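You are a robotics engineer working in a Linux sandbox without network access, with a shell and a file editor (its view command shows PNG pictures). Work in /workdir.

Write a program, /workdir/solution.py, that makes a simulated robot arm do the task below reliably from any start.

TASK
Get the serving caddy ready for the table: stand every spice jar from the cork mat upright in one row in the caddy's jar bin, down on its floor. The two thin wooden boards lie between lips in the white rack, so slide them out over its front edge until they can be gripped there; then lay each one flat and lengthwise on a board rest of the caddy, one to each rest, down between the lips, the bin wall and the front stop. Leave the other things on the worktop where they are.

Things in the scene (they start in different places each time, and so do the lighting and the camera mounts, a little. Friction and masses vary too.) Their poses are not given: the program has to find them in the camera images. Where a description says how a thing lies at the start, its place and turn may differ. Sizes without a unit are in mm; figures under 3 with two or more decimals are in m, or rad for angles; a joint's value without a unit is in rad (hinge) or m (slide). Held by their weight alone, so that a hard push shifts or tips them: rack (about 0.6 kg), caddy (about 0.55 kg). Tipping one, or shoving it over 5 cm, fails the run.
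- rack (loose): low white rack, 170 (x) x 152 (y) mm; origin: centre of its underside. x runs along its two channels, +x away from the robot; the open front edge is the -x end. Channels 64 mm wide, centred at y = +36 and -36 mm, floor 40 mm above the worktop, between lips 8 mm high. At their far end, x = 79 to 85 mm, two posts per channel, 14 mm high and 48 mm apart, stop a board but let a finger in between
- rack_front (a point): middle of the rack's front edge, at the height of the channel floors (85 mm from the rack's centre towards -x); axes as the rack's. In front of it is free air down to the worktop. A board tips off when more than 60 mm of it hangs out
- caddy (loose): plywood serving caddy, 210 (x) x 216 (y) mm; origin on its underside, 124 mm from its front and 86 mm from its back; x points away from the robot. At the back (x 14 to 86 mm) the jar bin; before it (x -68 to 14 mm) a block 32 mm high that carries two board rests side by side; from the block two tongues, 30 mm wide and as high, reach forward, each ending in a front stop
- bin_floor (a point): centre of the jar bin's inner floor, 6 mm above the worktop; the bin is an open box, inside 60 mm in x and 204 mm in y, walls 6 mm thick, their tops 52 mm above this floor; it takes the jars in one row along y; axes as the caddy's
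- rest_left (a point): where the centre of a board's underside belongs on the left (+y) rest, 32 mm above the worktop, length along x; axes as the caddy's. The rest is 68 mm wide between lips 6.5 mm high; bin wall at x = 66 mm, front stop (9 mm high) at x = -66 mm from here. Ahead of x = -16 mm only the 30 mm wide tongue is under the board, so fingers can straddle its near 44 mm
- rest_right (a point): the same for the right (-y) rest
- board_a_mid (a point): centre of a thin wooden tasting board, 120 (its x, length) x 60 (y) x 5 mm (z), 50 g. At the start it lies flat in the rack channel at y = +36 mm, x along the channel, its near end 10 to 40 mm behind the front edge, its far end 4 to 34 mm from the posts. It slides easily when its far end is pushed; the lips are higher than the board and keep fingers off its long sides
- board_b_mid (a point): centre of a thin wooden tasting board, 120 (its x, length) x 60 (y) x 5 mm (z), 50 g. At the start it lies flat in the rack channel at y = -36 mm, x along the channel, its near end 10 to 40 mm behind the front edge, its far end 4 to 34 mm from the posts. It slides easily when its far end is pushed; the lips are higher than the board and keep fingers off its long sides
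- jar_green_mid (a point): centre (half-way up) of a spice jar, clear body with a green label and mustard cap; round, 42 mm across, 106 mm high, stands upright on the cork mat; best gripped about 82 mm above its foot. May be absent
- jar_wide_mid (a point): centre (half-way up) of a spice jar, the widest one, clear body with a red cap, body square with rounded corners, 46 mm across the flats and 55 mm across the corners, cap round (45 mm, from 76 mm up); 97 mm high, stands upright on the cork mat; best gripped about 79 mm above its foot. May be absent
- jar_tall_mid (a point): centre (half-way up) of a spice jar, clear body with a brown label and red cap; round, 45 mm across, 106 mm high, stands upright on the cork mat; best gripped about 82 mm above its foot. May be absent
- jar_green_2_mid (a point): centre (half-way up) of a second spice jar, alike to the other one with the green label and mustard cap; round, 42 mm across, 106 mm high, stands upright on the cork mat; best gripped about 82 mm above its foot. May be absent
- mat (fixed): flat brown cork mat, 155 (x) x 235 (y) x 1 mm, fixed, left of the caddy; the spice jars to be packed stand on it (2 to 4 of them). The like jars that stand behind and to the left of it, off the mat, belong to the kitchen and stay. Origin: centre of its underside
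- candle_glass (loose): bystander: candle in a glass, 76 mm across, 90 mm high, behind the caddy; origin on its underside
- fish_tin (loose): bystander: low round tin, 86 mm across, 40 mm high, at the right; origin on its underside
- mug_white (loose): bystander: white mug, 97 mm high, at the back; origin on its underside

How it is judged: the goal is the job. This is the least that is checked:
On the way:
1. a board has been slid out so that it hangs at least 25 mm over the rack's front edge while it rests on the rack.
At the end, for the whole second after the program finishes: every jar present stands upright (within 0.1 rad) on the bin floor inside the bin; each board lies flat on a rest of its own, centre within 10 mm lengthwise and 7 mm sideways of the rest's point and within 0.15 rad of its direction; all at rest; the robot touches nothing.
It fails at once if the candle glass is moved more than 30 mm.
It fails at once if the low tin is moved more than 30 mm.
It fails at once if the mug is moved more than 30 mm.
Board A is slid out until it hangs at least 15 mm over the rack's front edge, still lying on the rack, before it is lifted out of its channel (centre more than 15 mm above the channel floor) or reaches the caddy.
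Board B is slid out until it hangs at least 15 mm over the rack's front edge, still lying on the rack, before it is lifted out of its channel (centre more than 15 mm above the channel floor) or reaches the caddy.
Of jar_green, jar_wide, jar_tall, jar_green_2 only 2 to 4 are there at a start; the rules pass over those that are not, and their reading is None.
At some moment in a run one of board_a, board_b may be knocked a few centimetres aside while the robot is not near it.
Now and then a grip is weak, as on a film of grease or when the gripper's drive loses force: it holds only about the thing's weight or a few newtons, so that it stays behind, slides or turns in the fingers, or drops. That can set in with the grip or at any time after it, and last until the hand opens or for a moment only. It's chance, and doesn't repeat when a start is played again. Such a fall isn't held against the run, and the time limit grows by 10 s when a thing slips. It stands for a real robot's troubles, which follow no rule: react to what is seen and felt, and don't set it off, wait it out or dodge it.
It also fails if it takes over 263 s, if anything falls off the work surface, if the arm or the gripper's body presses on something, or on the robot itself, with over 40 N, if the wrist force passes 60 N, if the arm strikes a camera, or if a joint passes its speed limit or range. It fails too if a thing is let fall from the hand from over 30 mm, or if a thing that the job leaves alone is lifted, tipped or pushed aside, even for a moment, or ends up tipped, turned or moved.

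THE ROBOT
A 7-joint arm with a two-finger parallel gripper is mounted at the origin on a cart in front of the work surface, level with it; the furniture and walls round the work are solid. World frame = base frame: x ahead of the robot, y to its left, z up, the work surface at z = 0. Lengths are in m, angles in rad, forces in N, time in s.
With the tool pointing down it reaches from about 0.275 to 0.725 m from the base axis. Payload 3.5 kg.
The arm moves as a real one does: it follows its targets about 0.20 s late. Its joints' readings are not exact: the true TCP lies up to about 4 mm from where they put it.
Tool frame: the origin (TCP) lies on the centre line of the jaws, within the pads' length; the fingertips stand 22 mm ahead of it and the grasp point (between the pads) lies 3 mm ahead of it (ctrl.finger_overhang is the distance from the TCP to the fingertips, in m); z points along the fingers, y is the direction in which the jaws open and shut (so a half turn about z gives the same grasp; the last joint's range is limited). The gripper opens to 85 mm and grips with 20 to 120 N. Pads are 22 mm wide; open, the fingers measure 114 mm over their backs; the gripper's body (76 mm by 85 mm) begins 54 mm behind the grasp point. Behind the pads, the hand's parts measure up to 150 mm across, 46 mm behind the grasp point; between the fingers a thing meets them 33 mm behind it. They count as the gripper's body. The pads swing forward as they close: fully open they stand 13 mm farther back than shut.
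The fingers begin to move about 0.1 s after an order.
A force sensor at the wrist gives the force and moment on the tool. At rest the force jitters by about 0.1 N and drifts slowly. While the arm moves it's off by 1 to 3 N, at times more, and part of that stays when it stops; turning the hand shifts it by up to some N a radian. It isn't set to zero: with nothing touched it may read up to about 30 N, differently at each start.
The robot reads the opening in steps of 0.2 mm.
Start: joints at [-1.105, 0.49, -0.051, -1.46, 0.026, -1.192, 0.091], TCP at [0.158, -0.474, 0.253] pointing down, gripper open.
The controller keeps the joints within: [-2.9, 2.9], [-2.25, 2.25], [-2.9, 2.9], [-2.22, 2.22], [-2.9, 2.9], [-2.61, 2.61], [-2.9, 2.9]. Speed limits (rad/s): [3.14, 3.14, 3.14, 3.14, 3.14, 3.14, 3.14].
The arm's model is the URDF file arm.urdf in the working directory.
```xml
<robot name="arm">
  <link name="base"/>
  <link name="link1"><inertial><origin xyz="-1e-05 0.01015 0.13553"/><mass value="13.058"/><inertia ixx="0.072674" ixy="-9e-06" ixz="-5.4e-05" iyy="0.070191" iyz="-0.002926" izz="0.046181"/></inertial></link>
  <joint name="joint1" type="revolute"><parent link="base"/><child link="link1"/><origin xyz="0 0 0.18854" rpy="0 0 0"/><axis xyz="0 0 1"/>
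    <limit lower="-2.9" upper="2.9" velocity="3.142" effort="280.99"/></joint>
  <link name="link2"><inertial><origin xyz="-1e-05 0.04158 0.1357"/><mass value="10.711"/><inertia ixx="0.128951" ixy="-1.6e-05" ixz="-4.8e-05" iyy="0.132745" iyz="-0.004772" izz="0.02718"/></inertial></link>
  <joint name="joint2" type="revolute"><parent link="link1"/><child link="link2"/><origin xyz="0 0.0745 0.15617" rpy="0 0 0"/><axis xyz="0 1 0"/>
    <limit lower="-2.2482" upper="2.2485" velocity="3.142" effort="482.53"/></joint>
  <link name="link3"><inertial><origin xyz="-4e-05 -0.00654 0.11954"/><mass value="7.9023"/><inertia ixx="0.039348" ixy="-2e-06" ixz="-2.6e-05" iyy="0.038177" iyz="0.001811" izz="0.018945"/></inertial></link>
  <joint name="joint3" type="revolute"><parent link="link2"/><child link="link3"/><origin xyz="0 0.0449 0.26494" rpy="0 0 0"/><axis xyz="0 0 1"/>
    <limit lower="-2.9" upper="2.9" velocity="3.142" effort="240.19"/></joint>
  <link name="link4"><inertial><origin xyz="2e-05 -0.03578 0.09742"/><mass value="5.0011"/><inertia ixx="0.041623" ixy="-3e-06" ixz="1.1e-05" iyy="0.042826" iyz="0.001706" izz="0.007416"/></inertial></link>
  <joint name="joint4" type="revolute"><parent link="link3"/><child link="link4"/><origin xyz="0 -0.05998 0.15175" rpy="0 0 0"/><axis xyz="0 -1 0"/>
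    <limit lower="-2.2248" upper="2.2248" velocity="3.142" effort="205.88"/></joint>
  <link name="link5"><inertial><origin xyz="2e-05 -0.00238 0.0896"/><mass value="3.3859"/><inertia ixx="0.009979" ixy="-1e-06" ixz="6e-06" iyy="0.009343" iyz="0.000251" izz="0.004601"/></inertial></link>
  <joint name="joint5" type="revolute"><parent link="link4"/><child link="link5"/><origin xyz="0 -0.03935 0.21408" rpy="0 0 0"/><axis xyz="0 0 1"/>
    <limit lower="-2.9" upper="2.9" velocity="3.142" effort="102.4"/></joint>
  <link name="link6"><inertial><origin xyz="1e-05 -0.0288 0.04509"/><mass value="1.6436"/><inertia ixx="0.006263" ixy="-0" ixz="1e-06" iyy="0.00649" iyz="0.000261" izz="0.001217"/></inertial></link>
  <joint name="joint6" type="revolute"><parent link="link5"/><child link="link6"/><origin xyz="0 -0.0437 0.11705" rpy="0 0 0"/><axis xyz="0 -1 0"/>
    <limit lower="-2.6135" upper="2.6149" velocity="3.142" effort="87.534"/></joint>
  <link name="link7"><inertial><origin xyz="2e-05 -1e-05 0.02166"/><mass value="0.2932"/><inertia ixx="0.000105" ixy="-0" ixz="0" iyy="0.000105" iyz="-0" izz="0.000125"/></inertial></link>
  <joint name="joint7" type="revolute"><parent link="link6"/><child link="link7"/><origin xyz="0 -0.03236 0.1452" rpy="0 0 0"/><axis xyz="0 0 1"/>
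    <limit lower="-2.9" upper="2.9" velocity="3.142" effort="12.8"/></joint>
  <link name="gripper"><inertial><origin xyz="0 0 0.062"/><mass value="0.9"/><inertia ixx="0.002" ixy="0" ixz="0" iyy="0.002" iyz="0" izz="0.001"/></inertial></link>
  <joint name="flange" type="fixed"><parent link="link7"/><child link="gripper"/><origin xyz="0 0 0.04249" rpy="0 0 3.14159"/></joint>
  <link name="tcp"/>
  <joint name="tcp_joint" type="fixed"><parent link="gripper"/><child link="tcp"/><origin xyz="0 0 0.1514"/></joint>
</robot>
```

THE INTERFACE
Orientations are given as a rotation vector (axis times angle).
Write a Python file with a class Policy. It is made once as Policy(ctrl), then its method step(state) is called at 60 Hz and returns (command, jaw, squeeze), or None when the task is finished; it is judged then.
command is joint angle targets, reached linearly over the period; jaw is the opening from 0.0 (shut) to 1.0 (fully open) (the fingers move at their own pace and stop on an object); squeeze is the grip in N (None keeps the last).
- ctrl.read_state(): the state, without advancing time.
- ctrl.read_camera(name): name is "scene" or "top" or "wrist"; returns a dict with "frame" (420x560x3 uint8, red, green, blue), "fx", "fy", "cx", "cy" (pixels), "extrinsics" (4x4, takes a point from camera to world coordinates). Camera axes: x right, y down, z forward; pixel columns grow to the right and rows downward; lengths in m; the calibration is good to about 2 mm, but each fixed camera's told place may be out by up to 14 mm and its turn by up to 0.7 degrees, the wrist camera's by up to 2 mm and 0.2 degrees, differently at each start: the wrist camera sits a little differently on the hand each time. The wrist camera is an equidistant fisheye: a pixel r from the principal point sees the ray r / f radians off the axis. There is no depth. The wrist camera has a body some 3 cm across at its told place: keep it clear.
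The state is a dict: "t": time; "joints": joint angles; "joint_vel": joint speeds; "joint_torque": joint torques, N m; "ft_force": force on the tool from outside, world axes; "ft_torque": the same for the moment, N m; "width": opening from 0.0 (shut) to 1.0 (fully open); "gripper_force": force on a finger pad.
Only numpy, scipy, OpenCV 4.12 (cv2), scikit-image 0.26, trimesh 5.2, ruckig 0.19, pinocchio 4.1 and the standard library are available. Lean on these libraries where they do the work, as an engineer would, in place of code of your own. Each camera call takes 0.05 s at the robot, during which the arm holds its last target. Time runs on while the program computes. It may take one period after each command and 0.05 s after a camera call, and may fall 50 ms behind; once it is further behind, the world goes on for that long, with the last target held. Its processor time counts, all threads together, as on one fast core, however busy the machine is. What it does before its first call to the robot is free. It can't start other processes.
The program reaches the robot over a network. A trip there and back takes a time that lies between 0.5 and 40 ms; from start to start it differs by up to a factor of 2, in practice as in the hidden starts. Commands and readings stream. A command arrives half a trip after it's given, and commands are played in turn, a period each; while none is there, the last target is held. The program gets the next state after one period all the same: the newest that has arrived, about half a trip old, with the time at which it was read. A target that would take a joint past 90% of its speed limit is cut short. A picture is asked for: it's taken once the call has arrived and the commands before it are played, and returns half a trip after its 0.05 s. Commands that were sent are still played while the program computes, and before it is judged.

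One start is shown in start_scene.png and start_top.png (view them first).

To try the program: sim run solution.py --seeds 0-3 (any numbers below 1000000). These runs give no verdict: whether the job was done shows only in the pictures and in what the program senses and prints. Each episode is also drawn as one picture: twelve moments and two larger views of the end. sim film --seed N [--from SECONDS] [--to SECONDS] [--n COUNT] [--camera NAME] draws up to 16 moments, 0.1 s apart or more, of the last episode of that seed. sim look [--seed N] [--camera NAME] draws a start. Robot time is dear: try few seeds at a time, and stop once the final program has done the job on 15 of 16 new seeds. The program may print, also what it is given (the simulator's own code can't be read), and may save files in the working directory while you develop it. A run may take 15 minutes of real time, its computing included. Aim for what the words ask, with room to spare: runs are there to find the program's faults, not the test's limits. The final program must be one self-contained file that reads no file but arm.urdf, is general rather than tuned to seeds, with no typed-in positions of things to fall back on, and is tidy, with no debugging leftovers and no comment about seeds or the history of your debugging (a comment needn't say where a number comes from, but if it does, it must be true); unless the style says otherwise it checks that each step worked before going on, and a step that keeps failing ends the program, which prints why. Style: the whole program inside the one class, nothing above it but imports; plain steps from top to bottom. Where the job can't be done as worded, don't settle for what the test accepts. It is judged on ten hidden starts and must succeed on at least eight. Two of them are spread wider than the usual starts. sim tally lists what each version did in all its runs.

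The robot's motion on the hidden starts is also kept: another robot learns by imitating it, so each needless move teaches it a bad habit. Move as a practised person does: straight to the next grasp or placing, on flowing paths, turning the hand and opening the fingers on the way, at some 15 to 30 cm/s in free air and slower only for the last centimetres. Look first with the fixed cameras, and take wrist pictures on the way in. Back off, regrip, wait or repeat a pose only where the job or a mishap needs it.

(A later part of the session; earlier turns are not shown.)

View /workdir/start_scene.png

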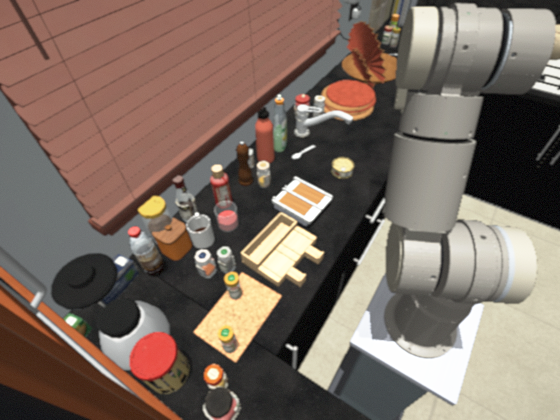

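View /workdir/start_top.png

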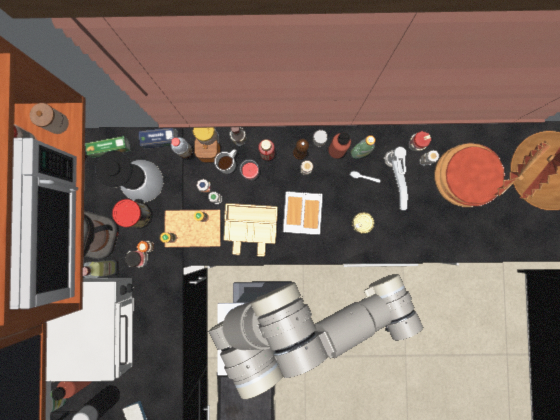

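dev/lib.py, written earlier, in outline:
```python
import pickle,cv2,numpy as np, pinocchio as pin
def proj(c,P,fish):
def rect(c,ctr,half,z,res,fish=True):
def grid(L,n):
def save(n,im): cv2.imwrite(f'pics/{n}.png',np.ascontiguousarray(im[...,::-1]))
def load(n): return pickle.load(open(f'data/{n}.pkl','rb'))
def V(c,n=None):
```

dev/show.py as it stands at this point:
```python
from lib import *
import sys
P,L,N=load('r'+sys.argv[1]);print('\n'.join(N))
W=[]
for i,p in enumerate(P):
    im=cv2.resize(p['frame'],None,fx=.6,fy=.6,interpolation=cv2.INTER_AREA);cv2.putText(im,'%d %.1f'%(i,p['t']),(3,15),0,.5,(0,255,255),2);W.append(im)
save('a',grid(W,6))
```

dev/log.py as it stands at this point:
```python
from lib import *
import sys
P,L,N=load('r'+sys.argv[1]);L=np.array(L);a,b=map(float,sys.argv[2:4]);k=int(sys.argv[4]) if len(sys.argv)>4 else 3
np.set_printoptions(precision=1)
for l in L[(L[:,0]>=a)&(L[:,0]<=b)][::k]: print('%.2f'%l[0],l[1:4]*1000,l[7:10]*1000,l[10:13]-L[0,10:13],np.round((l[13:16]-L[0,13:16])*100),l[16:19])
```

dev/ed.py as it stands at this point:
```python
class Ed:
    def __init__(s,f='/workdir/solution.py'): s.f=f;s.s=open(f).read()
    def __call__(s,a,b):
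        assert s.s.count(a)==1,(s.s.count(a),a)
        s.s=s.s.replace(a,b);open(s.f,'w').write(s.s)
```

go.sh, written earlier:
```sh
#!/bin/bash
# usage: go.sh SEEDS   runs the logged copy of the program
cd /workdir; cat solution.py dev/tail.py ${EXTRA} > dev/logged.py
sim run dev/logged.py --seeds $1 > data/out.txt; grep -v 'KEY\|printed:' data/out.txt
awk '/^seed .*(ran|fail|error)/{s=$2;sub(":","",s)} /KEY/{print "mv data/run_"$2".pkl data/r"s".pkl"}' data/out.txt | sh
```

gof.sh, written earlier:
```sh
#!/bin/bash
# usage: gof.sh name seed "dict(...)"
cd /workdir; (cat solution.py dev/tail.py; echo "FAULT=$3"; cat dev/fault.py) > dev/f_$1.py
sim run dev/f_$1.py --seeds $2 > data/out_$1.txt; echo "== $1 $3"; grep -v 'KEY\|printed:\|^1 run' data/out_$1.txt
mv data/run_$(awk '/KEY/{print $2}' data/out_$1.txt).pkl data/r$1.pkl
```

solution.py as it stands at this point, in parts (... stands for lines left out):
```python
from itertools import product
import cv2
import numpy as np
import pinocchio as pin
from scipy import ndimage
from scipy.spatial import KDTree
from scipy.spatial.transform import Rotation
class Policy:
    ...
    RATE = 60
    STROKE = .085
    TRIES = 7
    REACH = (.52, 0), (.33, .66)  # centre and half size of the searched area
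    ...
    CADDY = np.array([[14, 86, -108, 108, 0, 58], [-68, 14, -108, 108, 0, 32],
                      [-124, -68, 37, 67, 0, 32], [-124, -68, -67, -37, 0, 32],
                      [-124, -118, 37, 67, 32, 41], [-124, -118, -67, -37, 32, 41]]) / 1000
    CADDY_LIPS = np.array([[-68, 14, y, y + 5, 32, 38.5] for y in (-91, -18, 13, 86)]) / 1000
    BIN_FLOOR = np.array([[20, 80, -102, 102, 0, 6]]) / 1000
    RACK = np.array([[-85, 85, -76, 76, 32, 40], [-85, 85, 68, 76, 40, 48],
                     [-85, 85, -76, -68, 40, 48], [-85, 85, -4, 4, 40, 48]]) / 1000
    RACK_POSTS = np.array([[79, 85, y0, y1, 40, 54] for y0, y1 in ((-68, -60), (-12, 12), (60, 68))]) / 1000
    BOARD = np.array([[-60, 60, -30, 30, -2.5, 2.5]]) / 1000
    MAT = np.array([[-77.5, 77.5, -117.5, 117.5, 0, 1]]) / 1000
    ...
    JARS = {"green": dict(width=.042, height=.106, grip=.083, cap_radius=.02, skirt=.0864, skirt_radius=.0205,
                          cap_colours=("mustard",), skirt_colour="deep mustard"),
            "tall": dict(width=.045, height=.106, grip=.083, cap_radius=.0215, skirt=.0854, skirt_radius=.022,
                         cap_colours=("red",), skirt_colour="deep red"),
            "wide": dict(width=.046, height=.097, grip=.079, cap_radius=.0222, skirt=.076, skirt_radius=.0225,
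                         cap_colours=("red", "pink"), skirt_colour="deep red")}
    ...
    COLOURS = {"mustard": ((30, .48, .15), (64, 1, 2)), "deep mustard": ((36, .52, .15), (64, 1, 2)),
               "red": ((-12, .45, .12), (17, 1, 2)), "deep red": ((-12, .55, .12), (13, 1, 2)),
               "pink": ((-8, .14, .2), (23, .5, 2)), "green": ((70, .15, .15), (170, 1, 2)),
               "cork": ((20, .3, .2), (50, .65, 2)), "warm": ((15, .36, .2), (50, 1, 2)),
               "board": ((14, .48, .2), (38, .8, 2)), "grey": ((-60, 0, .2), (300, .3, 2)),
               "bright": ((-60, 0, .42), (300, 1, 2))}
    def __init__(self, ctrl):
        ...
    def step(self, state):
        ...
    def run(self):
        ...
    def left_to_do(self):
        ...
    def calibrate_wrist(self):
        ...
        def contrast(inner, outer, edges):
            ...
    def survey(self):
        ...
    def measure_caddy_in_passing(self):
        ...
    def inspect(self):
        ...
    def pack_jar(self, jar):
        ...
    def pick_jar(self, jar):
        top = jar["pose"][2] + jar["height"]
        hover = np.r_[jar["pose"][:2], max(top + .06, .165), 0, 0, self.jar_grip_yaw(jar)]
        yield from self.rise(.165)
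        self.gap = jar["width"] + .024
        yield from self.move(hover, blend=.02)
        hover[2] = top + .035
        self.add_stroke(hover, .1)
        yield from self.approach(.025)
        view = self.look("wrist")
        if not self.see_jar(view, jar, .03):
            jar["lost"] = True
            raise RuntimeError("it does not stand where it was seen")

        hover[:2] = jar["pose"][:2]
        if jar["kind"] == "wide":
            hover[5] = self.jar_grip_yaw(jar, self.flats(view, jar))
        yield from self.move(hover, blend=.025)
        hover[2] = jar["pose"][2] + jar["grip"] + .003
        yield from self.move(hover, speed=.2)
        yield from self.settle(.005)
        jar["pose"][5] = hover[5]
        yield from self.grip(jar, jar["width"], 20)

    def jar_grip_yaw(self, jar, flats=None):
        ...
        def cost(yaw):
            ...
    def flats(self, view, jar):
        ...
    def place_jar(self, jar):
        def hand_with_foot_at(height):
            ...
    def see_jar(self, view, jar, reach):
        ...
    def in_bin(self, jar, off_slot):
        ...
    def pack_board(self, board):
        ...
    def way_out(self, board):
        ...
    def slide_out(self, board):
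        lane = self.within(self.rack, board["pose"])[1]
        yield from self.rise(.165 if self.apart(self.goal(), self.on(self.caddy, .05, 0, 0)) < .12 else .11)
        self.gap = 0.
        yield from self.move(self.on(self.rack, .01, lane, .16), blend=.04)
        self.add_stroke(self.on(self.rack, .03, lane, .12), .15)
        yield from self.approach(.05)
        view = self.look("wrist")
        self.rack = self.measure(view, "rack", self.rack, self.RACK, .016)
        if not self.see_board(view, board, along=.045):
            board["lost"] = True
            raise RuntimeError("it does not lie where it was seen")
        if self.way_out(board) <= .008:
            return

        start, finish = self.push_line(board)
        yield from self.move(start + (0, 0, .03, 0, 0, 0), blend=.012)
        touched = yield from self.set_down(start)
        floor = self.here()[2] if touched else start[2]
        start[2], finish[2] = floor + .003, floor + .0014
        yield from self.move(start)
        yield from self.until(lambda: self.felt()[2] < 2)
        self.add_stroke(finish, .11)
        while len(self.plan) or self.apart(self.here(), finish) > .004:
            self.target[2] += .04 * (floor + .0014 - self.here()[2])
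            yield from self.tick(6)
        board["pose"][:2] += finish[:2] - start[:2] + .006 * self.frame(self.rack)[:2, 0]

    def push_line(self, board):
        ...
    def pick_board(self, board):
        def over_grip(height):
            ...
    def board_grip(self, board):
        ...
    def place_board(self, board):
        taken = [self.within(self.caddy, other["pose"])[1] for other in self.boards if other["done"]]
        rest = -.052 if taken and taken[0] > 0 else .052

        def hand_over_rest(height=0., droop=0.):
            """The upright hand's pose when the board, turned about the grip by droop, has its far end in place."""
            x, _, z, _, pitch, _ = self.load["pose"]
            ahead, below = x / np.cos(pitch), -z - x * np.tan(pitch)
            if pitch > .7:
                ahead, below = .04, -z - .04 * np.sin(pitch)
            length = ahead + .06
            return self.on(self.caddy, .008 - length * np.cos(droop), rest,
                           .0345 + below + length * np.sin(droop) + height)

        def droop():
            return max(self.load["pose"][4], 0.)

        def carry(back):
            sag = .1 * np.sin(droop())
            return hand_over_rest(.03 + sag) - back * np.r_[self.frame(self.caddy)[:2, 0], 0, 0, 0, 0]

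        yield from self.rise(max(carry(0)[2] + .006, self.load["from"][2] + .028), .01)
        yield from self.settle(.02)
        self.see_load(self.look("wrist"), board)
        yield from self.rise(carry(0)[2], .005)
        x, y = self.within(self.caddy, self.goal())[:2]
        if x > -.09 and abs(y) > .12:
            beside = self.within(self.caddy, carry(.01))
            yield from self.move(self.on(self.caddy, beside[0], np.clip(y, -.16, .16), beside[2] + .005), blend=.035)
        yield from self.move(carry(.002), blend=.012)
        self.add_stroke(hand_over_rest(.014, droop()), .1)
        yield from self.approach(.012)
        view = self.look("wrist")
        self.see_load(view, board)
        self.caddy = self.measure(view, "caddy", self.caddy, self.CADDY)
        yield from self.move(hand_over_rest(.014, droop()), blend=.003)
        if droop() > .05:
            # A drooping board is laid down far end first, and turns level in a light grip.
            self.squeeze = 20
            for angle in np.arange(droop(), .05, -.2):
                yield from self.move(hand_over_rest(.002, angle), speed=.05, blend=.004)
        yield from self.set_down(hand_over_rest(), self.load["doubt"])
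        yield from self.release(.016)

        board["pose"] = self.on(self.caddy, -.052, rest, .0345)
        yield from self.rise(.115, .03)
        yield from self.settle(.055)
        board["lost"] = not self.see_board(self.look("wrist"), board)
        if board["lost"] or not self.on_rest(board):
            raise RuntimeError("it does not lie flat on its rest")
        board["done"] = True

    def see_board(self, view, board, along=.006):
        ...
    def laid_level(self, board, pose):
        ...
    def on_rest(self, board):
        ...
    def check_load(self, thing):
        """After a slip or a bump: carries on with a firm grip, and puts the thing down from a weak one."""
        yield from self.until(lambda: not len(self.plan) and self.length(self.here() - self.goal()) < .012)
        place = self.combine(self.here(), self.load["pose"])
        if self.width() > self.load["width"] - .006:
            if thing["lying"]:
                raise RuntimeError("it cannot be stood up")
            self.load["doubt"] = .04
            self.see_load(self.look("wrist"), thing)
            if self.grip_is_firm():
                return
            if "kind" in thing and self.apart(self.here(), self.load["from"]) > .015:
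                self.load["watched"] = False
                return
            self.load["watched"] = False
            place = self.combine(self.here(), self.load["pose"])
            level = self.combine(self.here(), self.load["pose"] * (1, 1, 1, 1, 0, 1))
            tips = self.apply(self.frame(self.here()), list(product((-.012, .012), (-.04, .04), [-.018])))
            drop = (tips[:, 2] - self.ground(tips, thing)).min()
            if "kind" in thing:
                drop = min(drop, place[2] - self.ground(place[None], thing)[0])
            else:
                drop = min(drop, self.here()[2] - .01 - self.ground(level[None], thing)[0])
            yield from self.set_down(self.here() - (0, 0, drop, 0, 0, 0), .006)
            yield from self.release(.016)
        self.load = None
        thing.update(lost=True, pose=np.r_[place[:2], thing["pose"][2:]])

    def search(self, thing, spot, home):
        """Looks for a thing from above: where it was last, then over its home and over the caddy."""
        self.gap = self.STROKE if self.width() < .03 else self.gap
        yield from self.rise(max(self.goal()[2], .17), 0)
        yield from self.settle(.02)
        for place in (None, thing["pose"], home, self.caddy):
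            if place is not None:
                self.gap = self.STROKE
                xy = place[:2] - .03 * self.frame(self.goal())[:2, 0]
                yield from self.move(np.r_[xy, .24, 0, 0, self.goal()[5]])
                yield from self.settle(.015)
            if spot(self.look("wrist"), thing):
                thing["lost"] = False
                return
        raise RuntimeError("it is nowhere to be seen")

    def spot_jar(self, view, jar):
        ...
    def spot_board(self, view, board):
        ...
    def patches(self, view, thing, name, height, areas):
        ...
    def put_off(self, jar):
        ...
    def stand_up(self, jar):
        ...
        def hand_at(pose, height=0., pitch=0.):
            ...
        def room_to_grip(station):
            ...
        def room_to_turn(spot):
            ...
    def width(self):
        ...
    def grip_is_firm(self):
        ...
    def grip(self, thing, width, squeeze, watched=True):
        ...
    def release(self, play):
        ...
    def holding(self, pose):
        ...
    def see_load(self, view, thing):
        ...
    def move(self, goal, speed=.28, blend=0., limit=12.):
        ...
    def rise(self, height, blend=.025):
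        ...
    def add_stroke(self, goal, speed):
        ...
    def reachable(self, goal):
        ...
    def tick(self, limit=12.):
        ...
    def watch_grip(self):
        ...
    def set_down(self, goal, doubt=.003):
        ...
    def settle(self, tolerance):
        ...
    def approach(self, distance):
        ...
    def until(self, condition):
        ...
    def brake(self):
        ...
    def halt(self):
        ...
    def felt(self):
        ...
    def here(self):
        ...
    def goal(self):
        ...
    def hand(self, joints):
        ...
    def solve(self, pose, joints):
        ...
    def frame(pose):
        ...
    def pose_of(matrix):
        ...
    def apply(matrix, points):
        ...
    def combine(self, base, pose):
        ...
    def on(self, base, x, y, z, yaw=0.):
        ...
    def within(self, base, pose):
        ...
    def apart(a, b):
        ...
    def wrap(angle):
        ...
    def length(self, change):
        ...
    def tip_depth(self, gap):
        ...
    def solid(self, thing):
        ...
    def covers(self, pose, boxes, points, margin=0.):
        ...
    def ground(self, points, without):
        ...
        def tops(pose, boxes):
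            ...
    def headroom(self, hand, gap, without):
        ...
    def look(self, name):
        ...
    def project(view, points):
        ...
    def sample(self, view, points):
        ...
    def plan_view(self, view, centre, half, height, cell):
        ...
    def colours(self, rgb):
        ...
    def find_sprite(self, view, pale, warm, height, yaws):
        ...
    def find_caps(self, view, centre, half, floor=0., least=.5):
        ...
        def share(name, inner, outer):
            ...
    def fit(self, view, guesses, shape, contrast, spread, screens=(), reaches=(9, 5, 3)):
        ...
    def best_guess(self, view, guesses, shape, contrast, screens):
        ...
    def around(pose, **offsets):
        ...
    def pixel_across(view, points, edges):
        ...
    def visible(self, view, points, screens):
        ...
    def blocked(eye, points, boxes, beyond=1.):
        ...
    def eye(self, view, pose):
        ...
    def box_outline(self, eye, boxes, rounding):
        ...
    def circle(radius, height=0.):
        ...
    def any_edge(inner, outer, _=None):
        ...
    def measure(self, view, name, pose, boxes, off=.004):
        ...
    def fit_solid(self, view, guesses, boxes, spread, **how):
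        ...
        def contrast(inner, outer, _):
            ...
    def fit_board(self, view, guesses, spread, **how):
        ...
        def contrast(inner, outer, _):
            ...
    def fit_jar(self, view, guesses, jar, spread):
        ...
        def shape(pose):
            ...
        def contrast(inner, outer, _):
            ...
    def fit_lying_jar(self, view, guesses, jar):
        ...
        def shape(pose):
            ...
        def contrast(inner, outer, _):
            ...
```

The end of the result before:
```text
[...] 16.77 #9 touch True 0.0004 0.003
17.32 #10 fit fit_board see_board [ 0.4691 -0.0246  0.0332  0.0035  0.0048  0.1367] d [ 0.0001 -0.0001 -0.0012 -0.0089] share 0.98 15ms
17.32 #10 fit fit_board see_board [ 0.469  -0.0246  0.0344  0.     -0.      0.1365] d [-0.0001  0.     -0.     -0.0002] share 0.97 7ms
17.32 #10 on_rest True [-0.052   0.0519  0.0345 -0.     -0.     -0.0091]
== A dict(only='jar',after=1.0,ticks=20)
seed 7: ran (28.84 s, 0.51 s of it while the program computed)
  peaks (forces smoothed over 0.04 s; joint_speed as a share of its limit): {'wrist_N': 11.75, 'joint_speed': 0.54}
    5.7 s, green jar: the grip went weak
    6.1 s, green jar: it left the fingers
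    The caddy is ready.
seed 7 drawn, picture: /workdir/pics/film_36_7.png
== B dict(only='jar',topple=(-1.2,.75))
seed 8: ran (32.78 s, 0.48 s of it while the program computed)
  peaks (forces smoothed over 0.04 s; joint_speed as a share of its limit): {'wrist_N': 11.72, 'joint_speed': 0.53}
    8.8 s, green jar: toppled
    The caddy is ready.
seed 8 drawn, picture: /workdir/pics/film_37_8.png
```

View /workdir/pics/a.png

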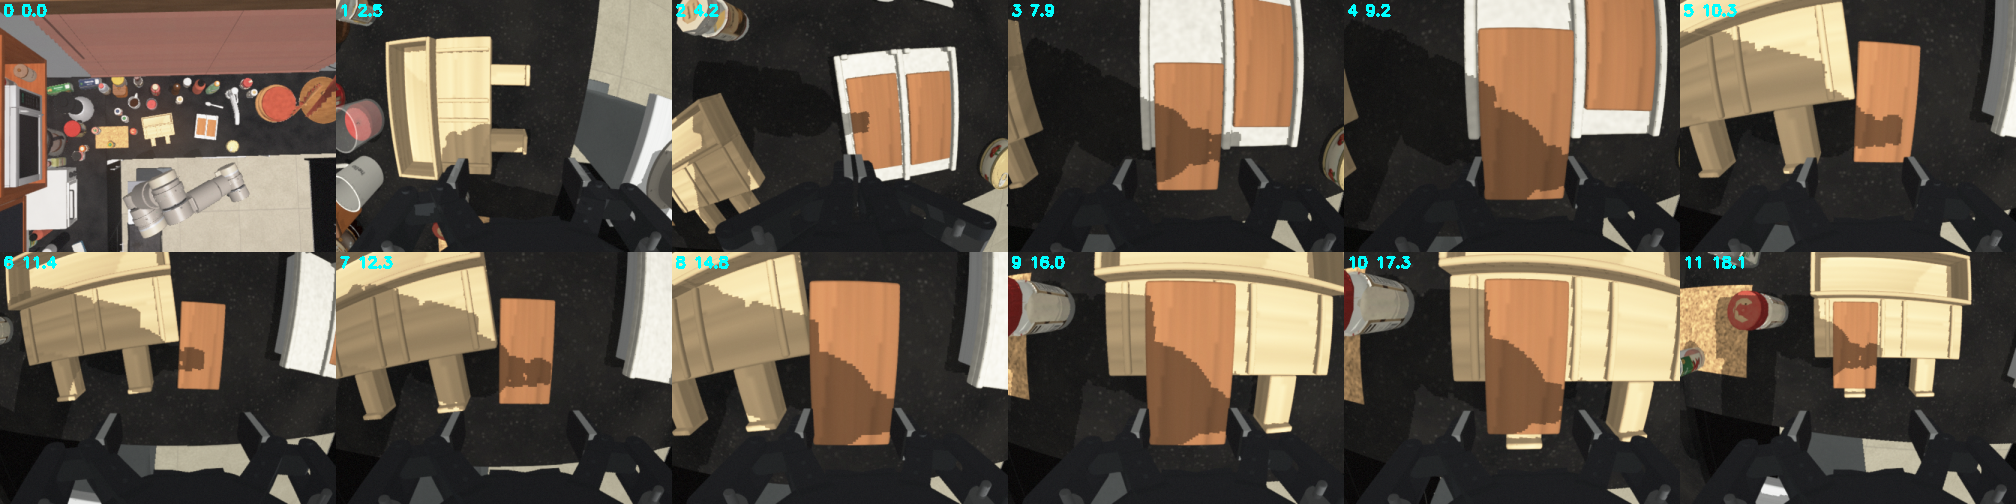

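```bash
cd /workdir; python - <<'EOF'
import sys;sys.path.insert(0,'dev')
from lib import *
from solution import Policy
from scipy.spatial import KDTree
for n in range(12):
    d=load(f'start{n}')
    class C:
        finger_overhang=.022
        def read_state(s): return d['st']
        def read_camera(s,n): return d[n]
    p=Policy(C());p.calibrate_wrist();p.survey();print(n,[(j['kind'],j['pose'][:2].round(2).tolist()) for j in p.jars],p.mat[:2],p.caddy[[0,1,5]],p.rack[[0,1,5]])
EOF
dev/gof.sh E 10 "dict(only='board',put=('rack',-.01,.012,.0515,.2),knock=True)" &
dev/gof.sh F 11 "dict(only='board',put=('caddy',-.06,.075,.043,-.2))" & wait
```

View /workdir/pics/film_36_7.png

```text
0 [('green', [0.51, 0.12]), ('wide', [0.51, 0.23]), ('tall', [0.51, 0.39])] [0.48  0.268] [ 0.5557 -0.0518  0.0769] [ 0.5021 -0.3897 -0.201 ]
1 [('wide', [0.54, 0.28]), ('green', [0.45, 0.28]), ('tall', [0.38, 0.29]), ('green', [0.48, 0.39])] [0.46  0.284] [ 0.5204 -0.0089  0.1414] [ 0.5087 -0.2668  0.1178]
2 [('tall', [0.46, 0.23]), ('wide', [0.4, 0.15]), ('green', [0.46, 0.31]), ('green', [0.51, 0.4])] [0.484 0.272] [ 0.531  -0.002  -0.1854] [ 0.5181 -0.3733 -0.1637]
3 [('tall', [0.41, 0.13]), ('green', [0.53, 0.2]), ('wide', [0.37, 0.25]), ('green', [0.47, 0.36])] [0.468 0.248] [ 0.4787 -0.0766 -0.1375] [ 0.5486 -0.3991  0.0388]
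4 [('tall', [0.49, 0.19]), ('green', [0.4, 0.25]), ('green', [0.49, 0.36])] [0.46  0.268] [ 0.5342  0.0061 -0.1432] [ 0.5426 -0.2112 -0.1793]
5 [('tall', [0.5, 0.22]), ('green', [0.61, 0.34]), ('green', [0.37, 0.22])] [0.472 0.264] [ 0.5551 -0.0233 -0.1934] [ 0.4744 -0.2977 -0.0917]
6 [('green', [0.5, 0.13]), ('tall', [0.4, 0.14]), ('wide', [0.43, 0.26]), ('green', [0.39, 0.34])] [0.472 0.256] [ 0.4917 -0.0582 -0.0632] [ 0.4394 -0.3157 -0.0439]
7 [('green', [0.46, 0.19]), ('tall', [0.37, 0.23])] [0.476 0.264] [ 0.5082 -0.0945  0.1367] [ 0.5072 -0.3599 -0.1066]
8 [('green', [0.48, 0.19]), ('green', [0.33, 0.3])] [0.468 0.26 ] [ 0.5053 -0.0567 -0.0571] [ 0.5776 -0.3409  0.1154]
9 [('green', [0.49, 0.22]), ('tall', [0.54, 0.26])] [0.484 0.272] [0.5064 0.0636 0.159 ] [ 0.4841 -0.2327  0.1074]
10 [('tall', [0.5, 0.11]), ('green', [0.42, 0.27]), ('wide', [0.52, 0.37])] [0.468 0.276] [ 0.5268 -0.0596  0.1311] [ 0.5206 -0.3991 -0.1424]
11 [('green', [0.45, 0.15]), ('tall', [0.5, 0.36])] [0.448 0.264] [ 0.4738 -0.1057 -0.1479] [ 0.4735 -0.3725 -0.1836]
== E dict(only='board',put=('rack',-.01,.012,.0515,.2),knock=True)
seed 10: ran (17.4 s, 0.42 s of it while the program computed)
  peaks (forces smoothed over 0.04 s; joint_speed as a share of its limit): {'wrist_N': 16.07, 'joint_speed': 0.45}
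    9.0 s, first board: the grip went weak
    The caddy is ready.
seed 10 drawn, picture: /workdir/pics/film_38_10.png
== F dict(only='board',put=('caddy',-.06,.075,.043,-.2))
seed 11: ran (20.4 s, 0.47 s of it while the program computed)
  peaks (forces smoothed over 0.04 s; joint_speed as a share of its limit): {'wrist_N': 21.35, 'joint_speed': 0.58}
    12.3 s, first board: put
    The caddy is ready.
seed 11 drawn, picture: /workdir/pics/film_39_11.png
```

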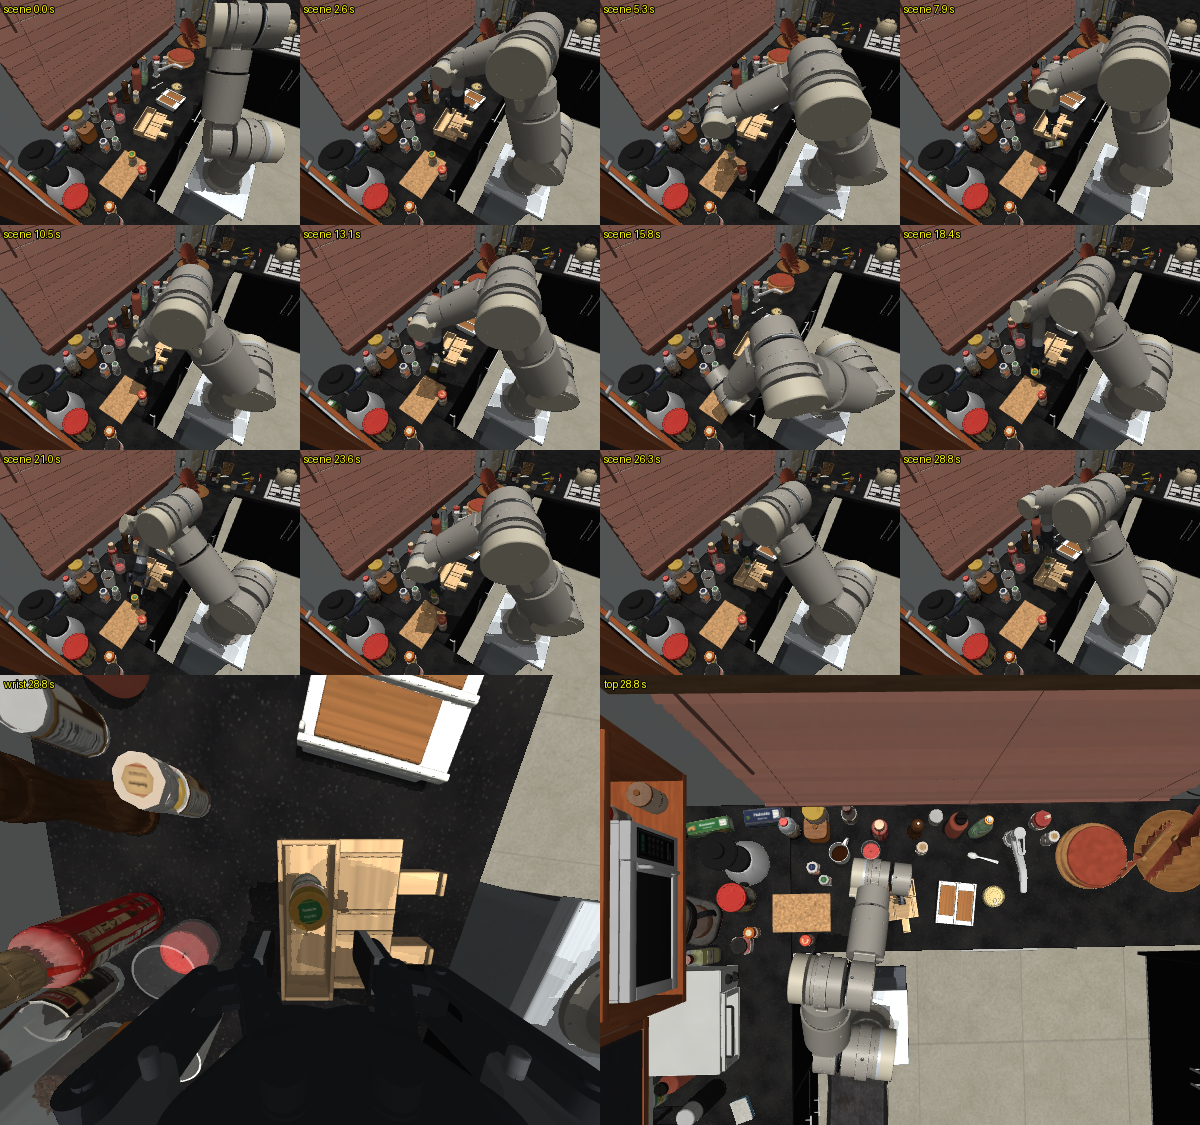

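```bash
cd /workdir; python dev/show.py E | cut -c1-170|tail -22; python dev/log.py E 8.7 12 8; cp pics/a.png pics/aE.png; python dev/show.py F | cut -c1-170|tail -28; python -c "
import cv2,numpy as np
cv2.imwrite('pics/a.png',np.vstack([cv2.imread('pics/aE.png'),cv2.imread('pics/a.png')]))"
```

View /workdir/pics/a.png

```text
9.03 #3 BRAKE
9.98 #4 fit fit_board spot_board [ 0.4583 -0.3618  0.0418  0.0083 -0.0172 -0.132 ] d [ 0.0074  0.0002  0.0393 -0.132 ] share 0.98 157ms
9.98 #4 fit fit_board spot_board [ 0.4581 -0.3621  0.0428  0.0225 -0.0462 -0.1368] d [-0.0002 -0.0003  0.0011 -0.0048] share 0.97 7ms
9.98 #4 fit fit_board spot_board [ 0.4583 -0.362   0.042  -0.     -0.     -0.1367] d [ 0.0003  0.0001 -0.      0.0001] share 0.97 8ms
9.98 #4 fit fit_board spot_board [ 0.4582 -0.3619  0.0413  0.0052 -0.0171 -0.1313] d [ 0.0041 -0.      0.0193 -0.1313] share 1.00 139ms
9.98 #4 fit fit_board spot_board [ 0.4581 -0.362   0.0427  0.0214 -0.0421 -0.1363] d [-0.0001 -0.0001  0.0013 -0.0049] share 0.97 7ms
9.98 #4 fit fit_board spot_board [ 0.4583 -0.362   0.042  -0.     -0.     -0.1365] d [ 0.0002  0.     -0.     -0.0003] share 0.98 7ms
9.98 #4 fit fit_board spot_board [ 0.4582 -0.3619  0.0419  0.0091 -0.0247 -0.1315] d [ 0.0008 -0.0001 -0.0001 -0.1315] share 1.00 111ms
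9.98 #4 fit fit_board spot_board [ 0.458  -0.3621  0.0432  0.0245 -0.054  -0.1378] d [-0.0002 -0.0002  0.0013 -0.0063] share 0.93 7ms
9.98 #4 fit fit_board spot_board [ 0.4583 -0.362   0.042  -0.     -0.     -0.1367] d [ 0.0003  0.0001 -0.      0.001 ] share 0.98 4ms
9.98 #4 on_rest False [-0.1105 -0.2787  0.0425 -0.     -0.     -0.2824]
10.71 #5 fit fit_solid measure [ 0.5248 -0.4065 -0.0005 -0.      0.     -0.1243] d [-0.0001  0.0003  0.      0.0006] share 0.77 15ms
10.71 #5 fit fit_board see_board [ 0.4584 -0.362   0.0415  0.0059 -0.0047 -0.1329] d [ 0.0001  0.     -0.0005  0.0036] share 1.00 51ms
10.71 #5 fit fit_board see_board [ 0.4585 -0.362   0.042   0.     -0.     -0.1328] d [ 0.0001  0.     -0.      0.0001] share 1.00 0ms
11.81 #5 grip first board 0.0585 [ 0.0396  0.     -0.0083  0.      0.     -0.    ]
12.18 #6 fit fit_board see_load [ 0.0398  0.0003 -0.0095  0.0022 -0.0004 -0.0023] d [ 0.0002  0.0003 -0.0012 -0.0023] share 0.90 43ms
13.82 #7 fit fit_board see_load [ 0.04    0.0003 -0.0097  0.0024  0.0078 -0.0024] d [ 0.0004  0.0003 -0.0014 -0.0024] share 0.93 51ms
13.82 #7 fit fit_solid measure [ 0.528  -0.0683 -0.0001  0.      0.      0.1458] d [ 0.0009  0.0018  0.0004 -0.0001] share 1.00 19ms
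14.63 #7 touch True 0.0003 0.003
15.23 #8 fit fit_board see_board [ 0.4691 -0.0244  0.0332  0.0014  0.0046  0.1426] d [ 0.0002  0.0001 -0.0012 -0.0032] share 1.00 15ms
15.23 #8 fit fit_board see_board [ 0.469  -0.0244  0.0344  0.     -0.      0.143 ] d [-0.0002  0.     -0.      0.0004] share 0.99 4ms
15.23 #8 on_rest True [-0.052   0.0521  0.0345 -0.     -0.     -0.0028]
8.70 [ 422.1 -358.9   49.2] [ 422.1 -359.1   50.5] [-0.4 -0.3  0.2] [-54.  -7.  31.] [70.3  0.   0. ]
8.83 [ 422.1 -358.9   49.4] [ 422.4 -359.4   50.5] [-1.2  1.1  4.6] [-25.  -4.  40.] [57.8 62.9  0. ]
8.97 [ 422.1 -358.9   62.3] [ 422.5 -359.4   50.2] [ 0.2 -0.9 -0.3] [-60. -13.  31.] [57.8 64.6  0. ]
9.10 [ 422.1 -358.9   82.4] [ 420.1 -357.2   54.1] [-0.  -0.2 -1.8] [-51.  -9.  32.] [59.6  3.5  0. ]
9.23 [ 422.1 -358.9   85.3] [ 421.4 -358.7   72.3] [ 0.1 -1.2  0.6] [-54.  -8.  32.] [54.3  0.   0. ]
9.37 [ 422.1 -358.9   86.8] [ 422.8 -359.7   82.7] [-0.1 -0.4  0.2] [-53. -10.  32.] [33.9  0.   0. ]
9.50 [ 422.1 -358.9  102.1] [ 421.5 -358.3   84.5] [-0.3 -0.9 -0.8] [-52.  -8.  33.] [12.7  0.   0. ]
9.63 [ 422.1 -358.9  134.1] [ 420.8 -357.9   94.2] [ 0.1  1.1 -0.9] [-54.  -8.  32.] [0. 0. 0.]
9.77 [ 422.1 -358.9  161.4] [ 421.6 -358.7  118.7] [-0.8 -1.  -0.3] [-53.  -8.  32.] [0. 0. 0.]
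9.90 [ 422.1 -358.9  169.8] [ 422.7 -359.7  146.8] [0.7 0.4 0.6] [-53.  -7.  31.] [0. 0. 0.]
10.28 [ 422.1 -358.9  169.9] [ 421.7 -358.6  168.2] [-0.2 -0.3  0.1] [-53.  -8.  31.] [ 0.  0. 76.]
10.41 [ 421.8 -358.7  163.3] [ 421.9 -358.8  169. ] [ 0.3 -0.1 -0. ] [-53. -10.  32.] [10.7  0.  76. ]
10.54 [ 420.6 -357.9  137.7] [ 423.5 -360.   168.1] [ 0.4 -1.2  1. ] [-55. -10.  30.] [30.7  0.  76. ]
10.68 [ 419.2 -356.9  108.3] [ 423.1 -359.6  150.9] [-1.3 -0.8 -0.7] [-53.  -6.  31.] [50.4  0.  76. ]
10.86 [ 418.9 -356.7   95.9] [ 419.8 -357.2  116.9] [-1.5  0.1 -2.1] [-51.  -5.  32.] [75.5  0.  76. ]
10.99 [ 418.9 -356.7   84.7] [ 419.8 -357.2  103.4] [ 0.5  0.3 -1.2] [-54.  -7.  31.] [76.  0. 76.]
11.12 [ 418.9 -356.7   74.9] [ 419.9 -357.3   92.1] [ 0.6 -0.4  0.6] [-54.  -7.  31.] [76.  0. 76.]
11.26 [ 418.9 -356.7   59.8] [ 419.1 -357.3   80.8] [ 0.2 -0.2 -0.2] [-53.  -6.  30.] [76.  0. 76.]
11.39 [ 418.9 -356.7   49.6] [ 419.3 -357.5   68.1] [-0.2 -0.1  0.3] [-54.  -9.  32.] [76.  0. 76.]
11.53 [ 418.9 -356.7   49.2] [ 418.2 -356.5   55.2] [-0.4  0.1 -0.8] [-52.  -6.  32.] [76.  0. 76.]
11.66 [ 418.9 -356.7   49.2] [ 418.7 -356.5   51. ] [-0.1  0.1 -0.3] [-54.  -7.  31.] [76.  0.  0.]
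11.79 [ 418.9 -356.7   49.2] [ 419.2 -356.9   50.3] [-0.   0.1 -0.1] [-55.  -7.  32.] [60.9  0.   0. ]
11.93 [ 418.9 -356.7   53.4] [ 419.4 -357.1   50.3] [-1.   0.5  6.3] [-39.  -8.  34.] [57.8 63.   0. ]
5.09 #2 touch True 0.0011 0.003
7.59 #3 fit fit_solid measure [ 0.4902 -0.3675 -0.0003 -0.      0.     -0.172 ] d [-0.0069  0.0023  0.      0.0019] share 0.72 15ms
7.59 #3 fit fit_solid measure [ 0.4902 -0.3675 -0.0003 -0.      0.     -0.172 ] d [-0.0069  0.0023  0.      0.0019] share 0.72 35ms
7.59 #3 fit fit_board see_board [ 0.4314 -0.3227  0.0416 -0.0006 -0.015  -0.1726] d [-0.0028 -0.     -0.0006 -0.0055] share 1.00 59ms
7.59 #3 fit fit_board see_board [ 0.4316 -0.3228  0.0422  0.     -0.     -0.1717] d [ 0.0001 -0.     -0.      0.0009] share 1.00 3ms
8.53 #3 grip first board 0.0585 [ 0.0397  0.     -0.0082  0.      0.     -0.    ]
12.29 #3 BRAKE
12.82 #4 fit fit_board spot_board [ 0.4465 -0.0204  0.0403 -0.013   0.0384 -0.3382] d [ 0.0066 -0.0003  0.0378 -0.3382] share 0.97 190ms
12.82 #4 fit fit_board spot_board [ 0.4465 -0.0204  0.0402 -0.0077  0.0484 -0.3378] d [ 0.0001  0.     -0.0001  0.0004] share 0.99 12ms
12.82 #4 fit fit_board spot_board [ 0.446  -0.0202  0.0407  0.      0.     -0.3378] d [-0.0005  0.0002  0.     -0.0001] share 0.99 7ms
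12.82 #4 fit fit_board spot_board [ 0.4465 -0.0203  0.0403 -0.0124  0.0418 -0.3376] d [ 0.0038 -0.0001  0.0183 -0.3376] share 0.99 139ms
12.82 #4 fit fit_board spot_board [ 0.4465 -0.0204  0.0402 -0.0077  0.048  -0.3377] d [ 0.0001 -0.0001 -0.     -0.0001] share 0.99 7ms
12.82 #4 fit fit_board spot_board [ 0.446  -0.0202  0.0407  0.      0.     -0.3377] d [-0.0005  0.0002  0.      0.0001] share 0.99 4ms
12.82 #4 fit fit_board spot_board [ 0.4465 -0.0203  0.0404 -0.0086  0.0398 -0.3378] d [ 0.0009 -0.0001 -0.0016 -0.3378] share 0.99 131ms
12.82 #4 fit fit_board spot_board [ 0.4466 -0.0204  0.0402 -0.0072  0.0489 -0.3377] d [ 0.0001 -0.     -0.0002  0.0001] share 0.99 7ms
12.82 #4 fit fit_board spot_board [ 0.446  -0.0202  0.0407  0.      0.     -0.3378] d [-0.0005  0.0002  0.     -0.0001] share 0.99 8ms
12.82 #4 on_rest False [-0.0581  0.0747  0.041  -0.      0.     -0.1929]
13.61 #5 fit fit_board see_board [ 0.4461 -0.0203  0.0379  0.0013  0.0163 -0.3379] d [ 0.0001 -0.0001 -0.0028 -0.0001] share 0.99 55ms
13.61 #5 fit fit_board see_board [ 0.4462 -0.0199  0.0407  0.     -0.     -0.3309] d [ 0.0001  0.0003 -0.      0.0071] share 0.88 3ms
14.88 #5 touch True 0.001 0.005
15.72 #5 grip first board 0.058 [ 0.0397  0.     -0.0097  0.      0.     -0.    ]
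16.06 #6 fit fit_board see_load [ 0.0403 -0.     -0.0104 -0.0016  0.0322 -0.0063] d [ 0.0006 -0.     -0.0006 -0.0063] share 0.93 44ms
16.54 #7 fit fit_board see_load [ 0.0404 -0.     -0.0103 -0.0009  0.0321 -0.0073] d [ 0.0007 -0.     -0.0006 -0.0073] share 0.93 45ms
16.54 #7 fit fit_solid measure [ 0.494  -0.1031  0.0005 -0.      0.     -0.1344] d [ 0.0013 -0.0006  0.0009  0.0105] share 0.99 19ms
17.62 #7 touch True -0.0024 0.003
18.23 #8 fit fit_board see_board [ 0.4496 -0.0452  0.035   0.0023 -0.0029 -0.1436] d [ 0.0002 -0.0006 -0.     -0.0092] share 0.93 15ms
18.23 #8 fit fit_board see_board [ 0.4497 -0.0452  0.035  -0.     -0.     -0.144 ] d [ 0.     -0.     -0.     -0.0004] share 0.93 4ms
18.23 #8 on_rest True [-0.0517  0.0514  0.0345  0.     -0.     -0.0095]
```

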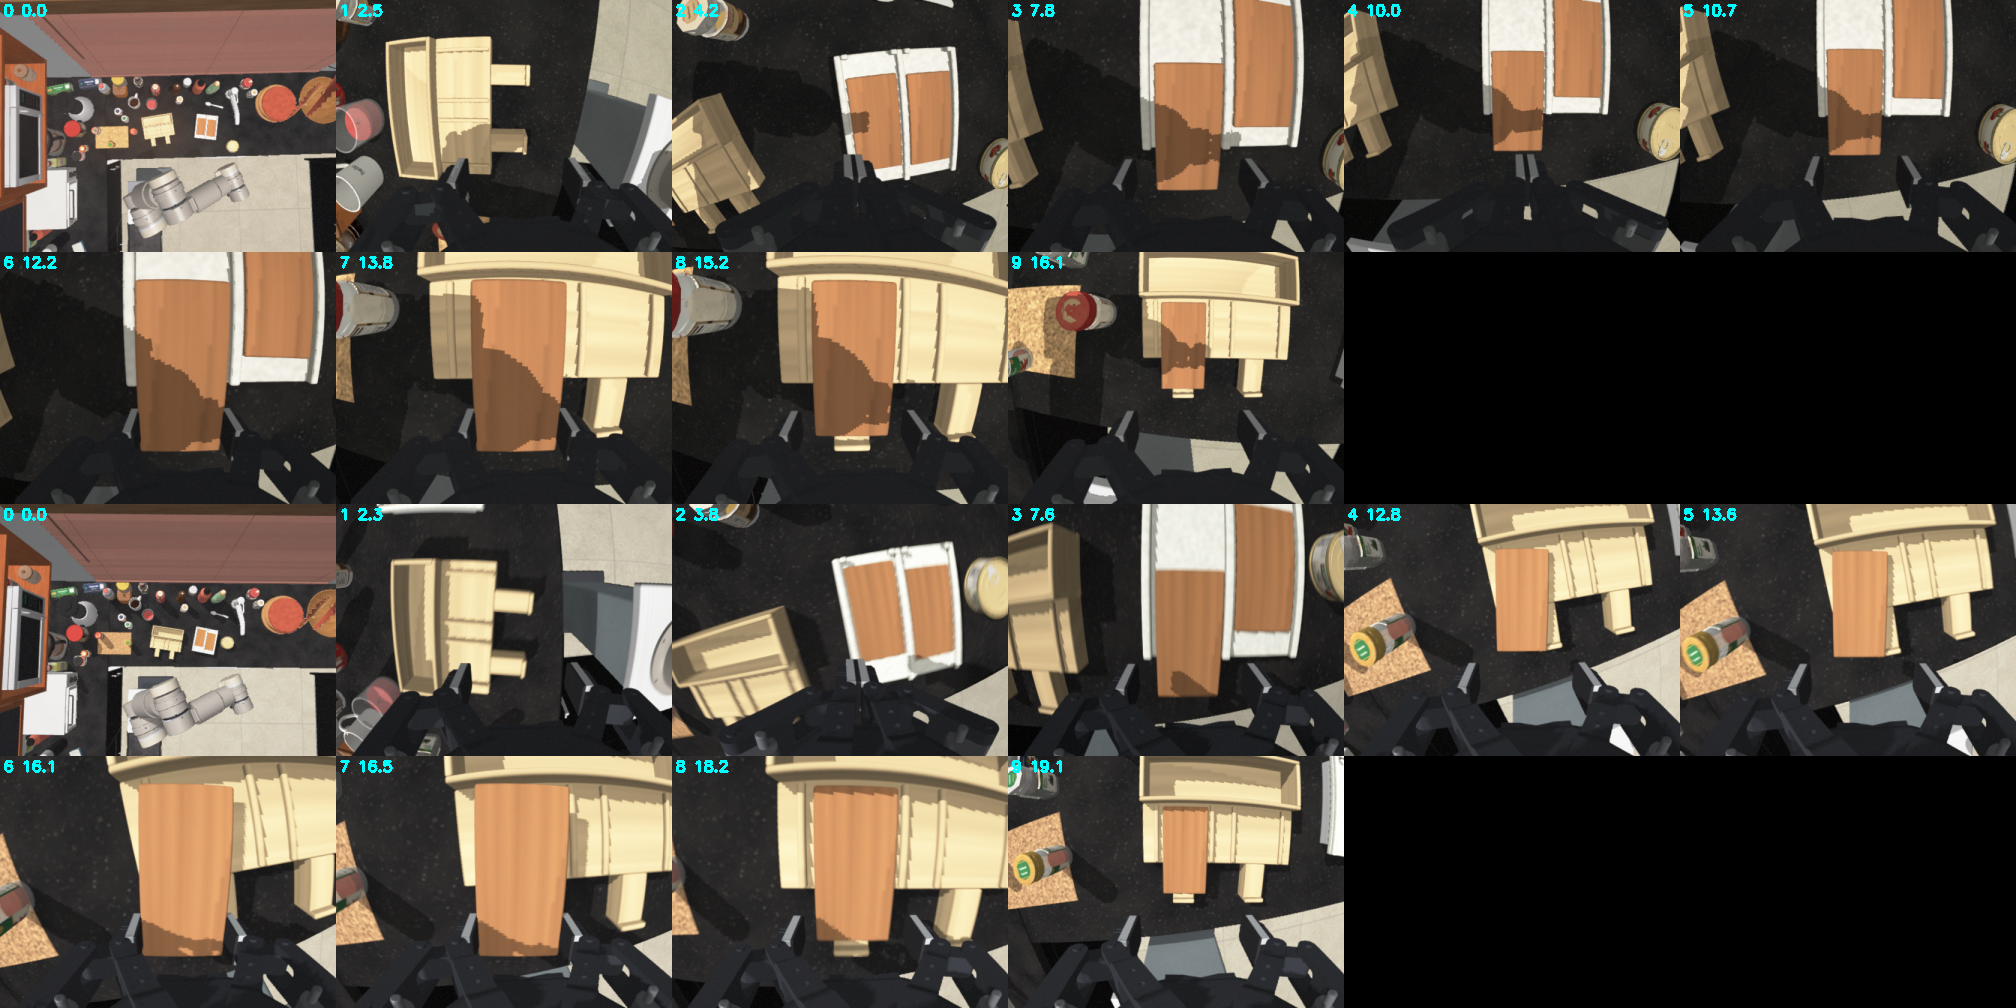

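```bash
cd /workdir/dev && cat > e.py <<'EOF'
from ed import Ed
R=Ed()
R('''            yield from self.release(.016)
        self.load = None
''','''            yield from self.release(.016)
        else:
            self.gap, self.load = self.load["width"] + .02, None
''')
R('''        self.gap = self.STROKE if self.width() < .03 else self.gap
        yield from self.rise(max(self.goal()[2], .17), 0)
''','''        yield from self.rise(.17, 0)
''')
R('''        yield from self.approach(.05)
''','''        yield from self.approach(.025)
''')
EOF
python e.py; cd ..; python dev/show.py F | cut -c1-170| sed -n 4,10p; dev/go.sh 20-27
```

```text
2.30 #1 fit fit_solid measure [ 0.4728 -0.0995  0.0026 -0.      0.     -0.147 ] d [-0.001   0.0062  0.0026  0.0009] share 0.31 23ms
2.30 #1 fit fit_solid measure [ 0.4928 -0.1026 -0.0003  0.     -0.     -0.1449] d [ 0.019   0.0032 -0.0003  0.003 ] share 0.82 63ms
2.30 #1 on_rest False [ 0.0397 -0.2281  0.0428 -0.      0.     -0.0387]
3.77 #2 fit fit_solid measure [ 0.4971 -0.3698 -0.0003 -0.      0.     -0.174 ] d [ 0.0045 -0.0005  0.      0.0097] share 0.66 15ms
3.77 #2 fit fit_solid measure [ 0.4971 -0.3698 -0.0003 -0.     -0.     -0.1741] d [ 0.0045 -0.0005  0.      0.0095] share 0.66 47ms
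3.77 #2 fit fit_board see_board [ 0.5144 -0.3367  0.0417 -0.0142 -0.0227 -0.1657] d [ 0.0152 -0.0028 -0.0008  0.0179] share 0.81 43ms
3.77 #2 fit fit_board see_board [ 0.5141 -0.3367  0.0422 -0.     -0.     -0.1671] d [-0.0003  0.      0.     -0.0014] share 0.76 3ms
seed 20: ran (37.96 s, 0.23 s of it while the program computed)
  peaks (forces smoothed over 0.04 s; joint_speed as a share of its limit): {'wrist_N': 17.46, 'joint_speed': 0.52}
    The caddy is ready.
seed 21: ran (37.08 s, 0.38 s of it while the program computed)
  peaks (forces smoothed over 0.04 s; joint_speed as a share of its limit): {'wrist_N': 16.55, 'joint_speed': 0.61}
    The caddy is ready.
seed 22: ran (42.78 s, 0.21 s of it while the program computed)
  peaks (forces smoothed over 0.04 s; joint_speed as a share of its limit): {'wrist_N': 19.61, 'joint_speed': 0.58}
    The caddy is ready.
seed 23: ran (5.41 s, 0.26 s of it while the program computed)
  peaks (forces smoothed over 0.04 s; joint_speed as a share of its limit): {'wrist_N': 1.73, 'joint_speed': 0.45}
    Stopped: the caddy is not where it was seen
seed 24: ran (1.61 s, 0.21 s of it while the program computed)
  peaks (forces smoothed over 0.04 s; joint_speed as a share of its limit): {'wrist_N': 0.06, 'joint_speed': 0.0}
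    Stopped: the mat is not to be seen
seed 25: ran (42.0 s, 0.25 s of it while the program computed)
  peaks (forces smoothed over 0.04 s; joint_speed as a share of its limit): {'wrist_N': 15.53, 'joint_speed': 0.62}
    The caddy is ready.
seed 26: ran (47.0 s, 0.24 s of it while the program computed)
  peaks (forces smoothed over 0.04 s; joint_speed as a share of its limit): {'wrist_N': 20.08, 'joint_speed': 0.62}
    25.0 s, first board: it has not slid out far enough
    36.2 s, second board: it has not slid out far enough
    The caddy is ready.
seed 27: ran (39.42 s, 0.22 s of it while the program computed)
  peaks (forces smoothed over 0.04 s; joint_speed as a share of its limit): {'wrist_N': 21.8, 'joint_speed': 0.62}
    34.7 s, second board: the grip went weak
    The caddy is ready.
seed 20 drawn, picture: /workdir/pics/film_47_20.png
seed 21 drawn, picture: /workdir/pics/film_47_21.png
seed 22 drawn, picture: /workdir/pics/film_47_22.png
seed 23 drawn, picture: /workdir/pics/film_47_23.png
seed 25 drawn, picture: /workdir/pics/film_47_25.png
seed 26 drawn, picture: /workdir/pics/film_47_26.png
seed 27 drawn, picture: /workdir/pics/film_47_27.png
8 run
```

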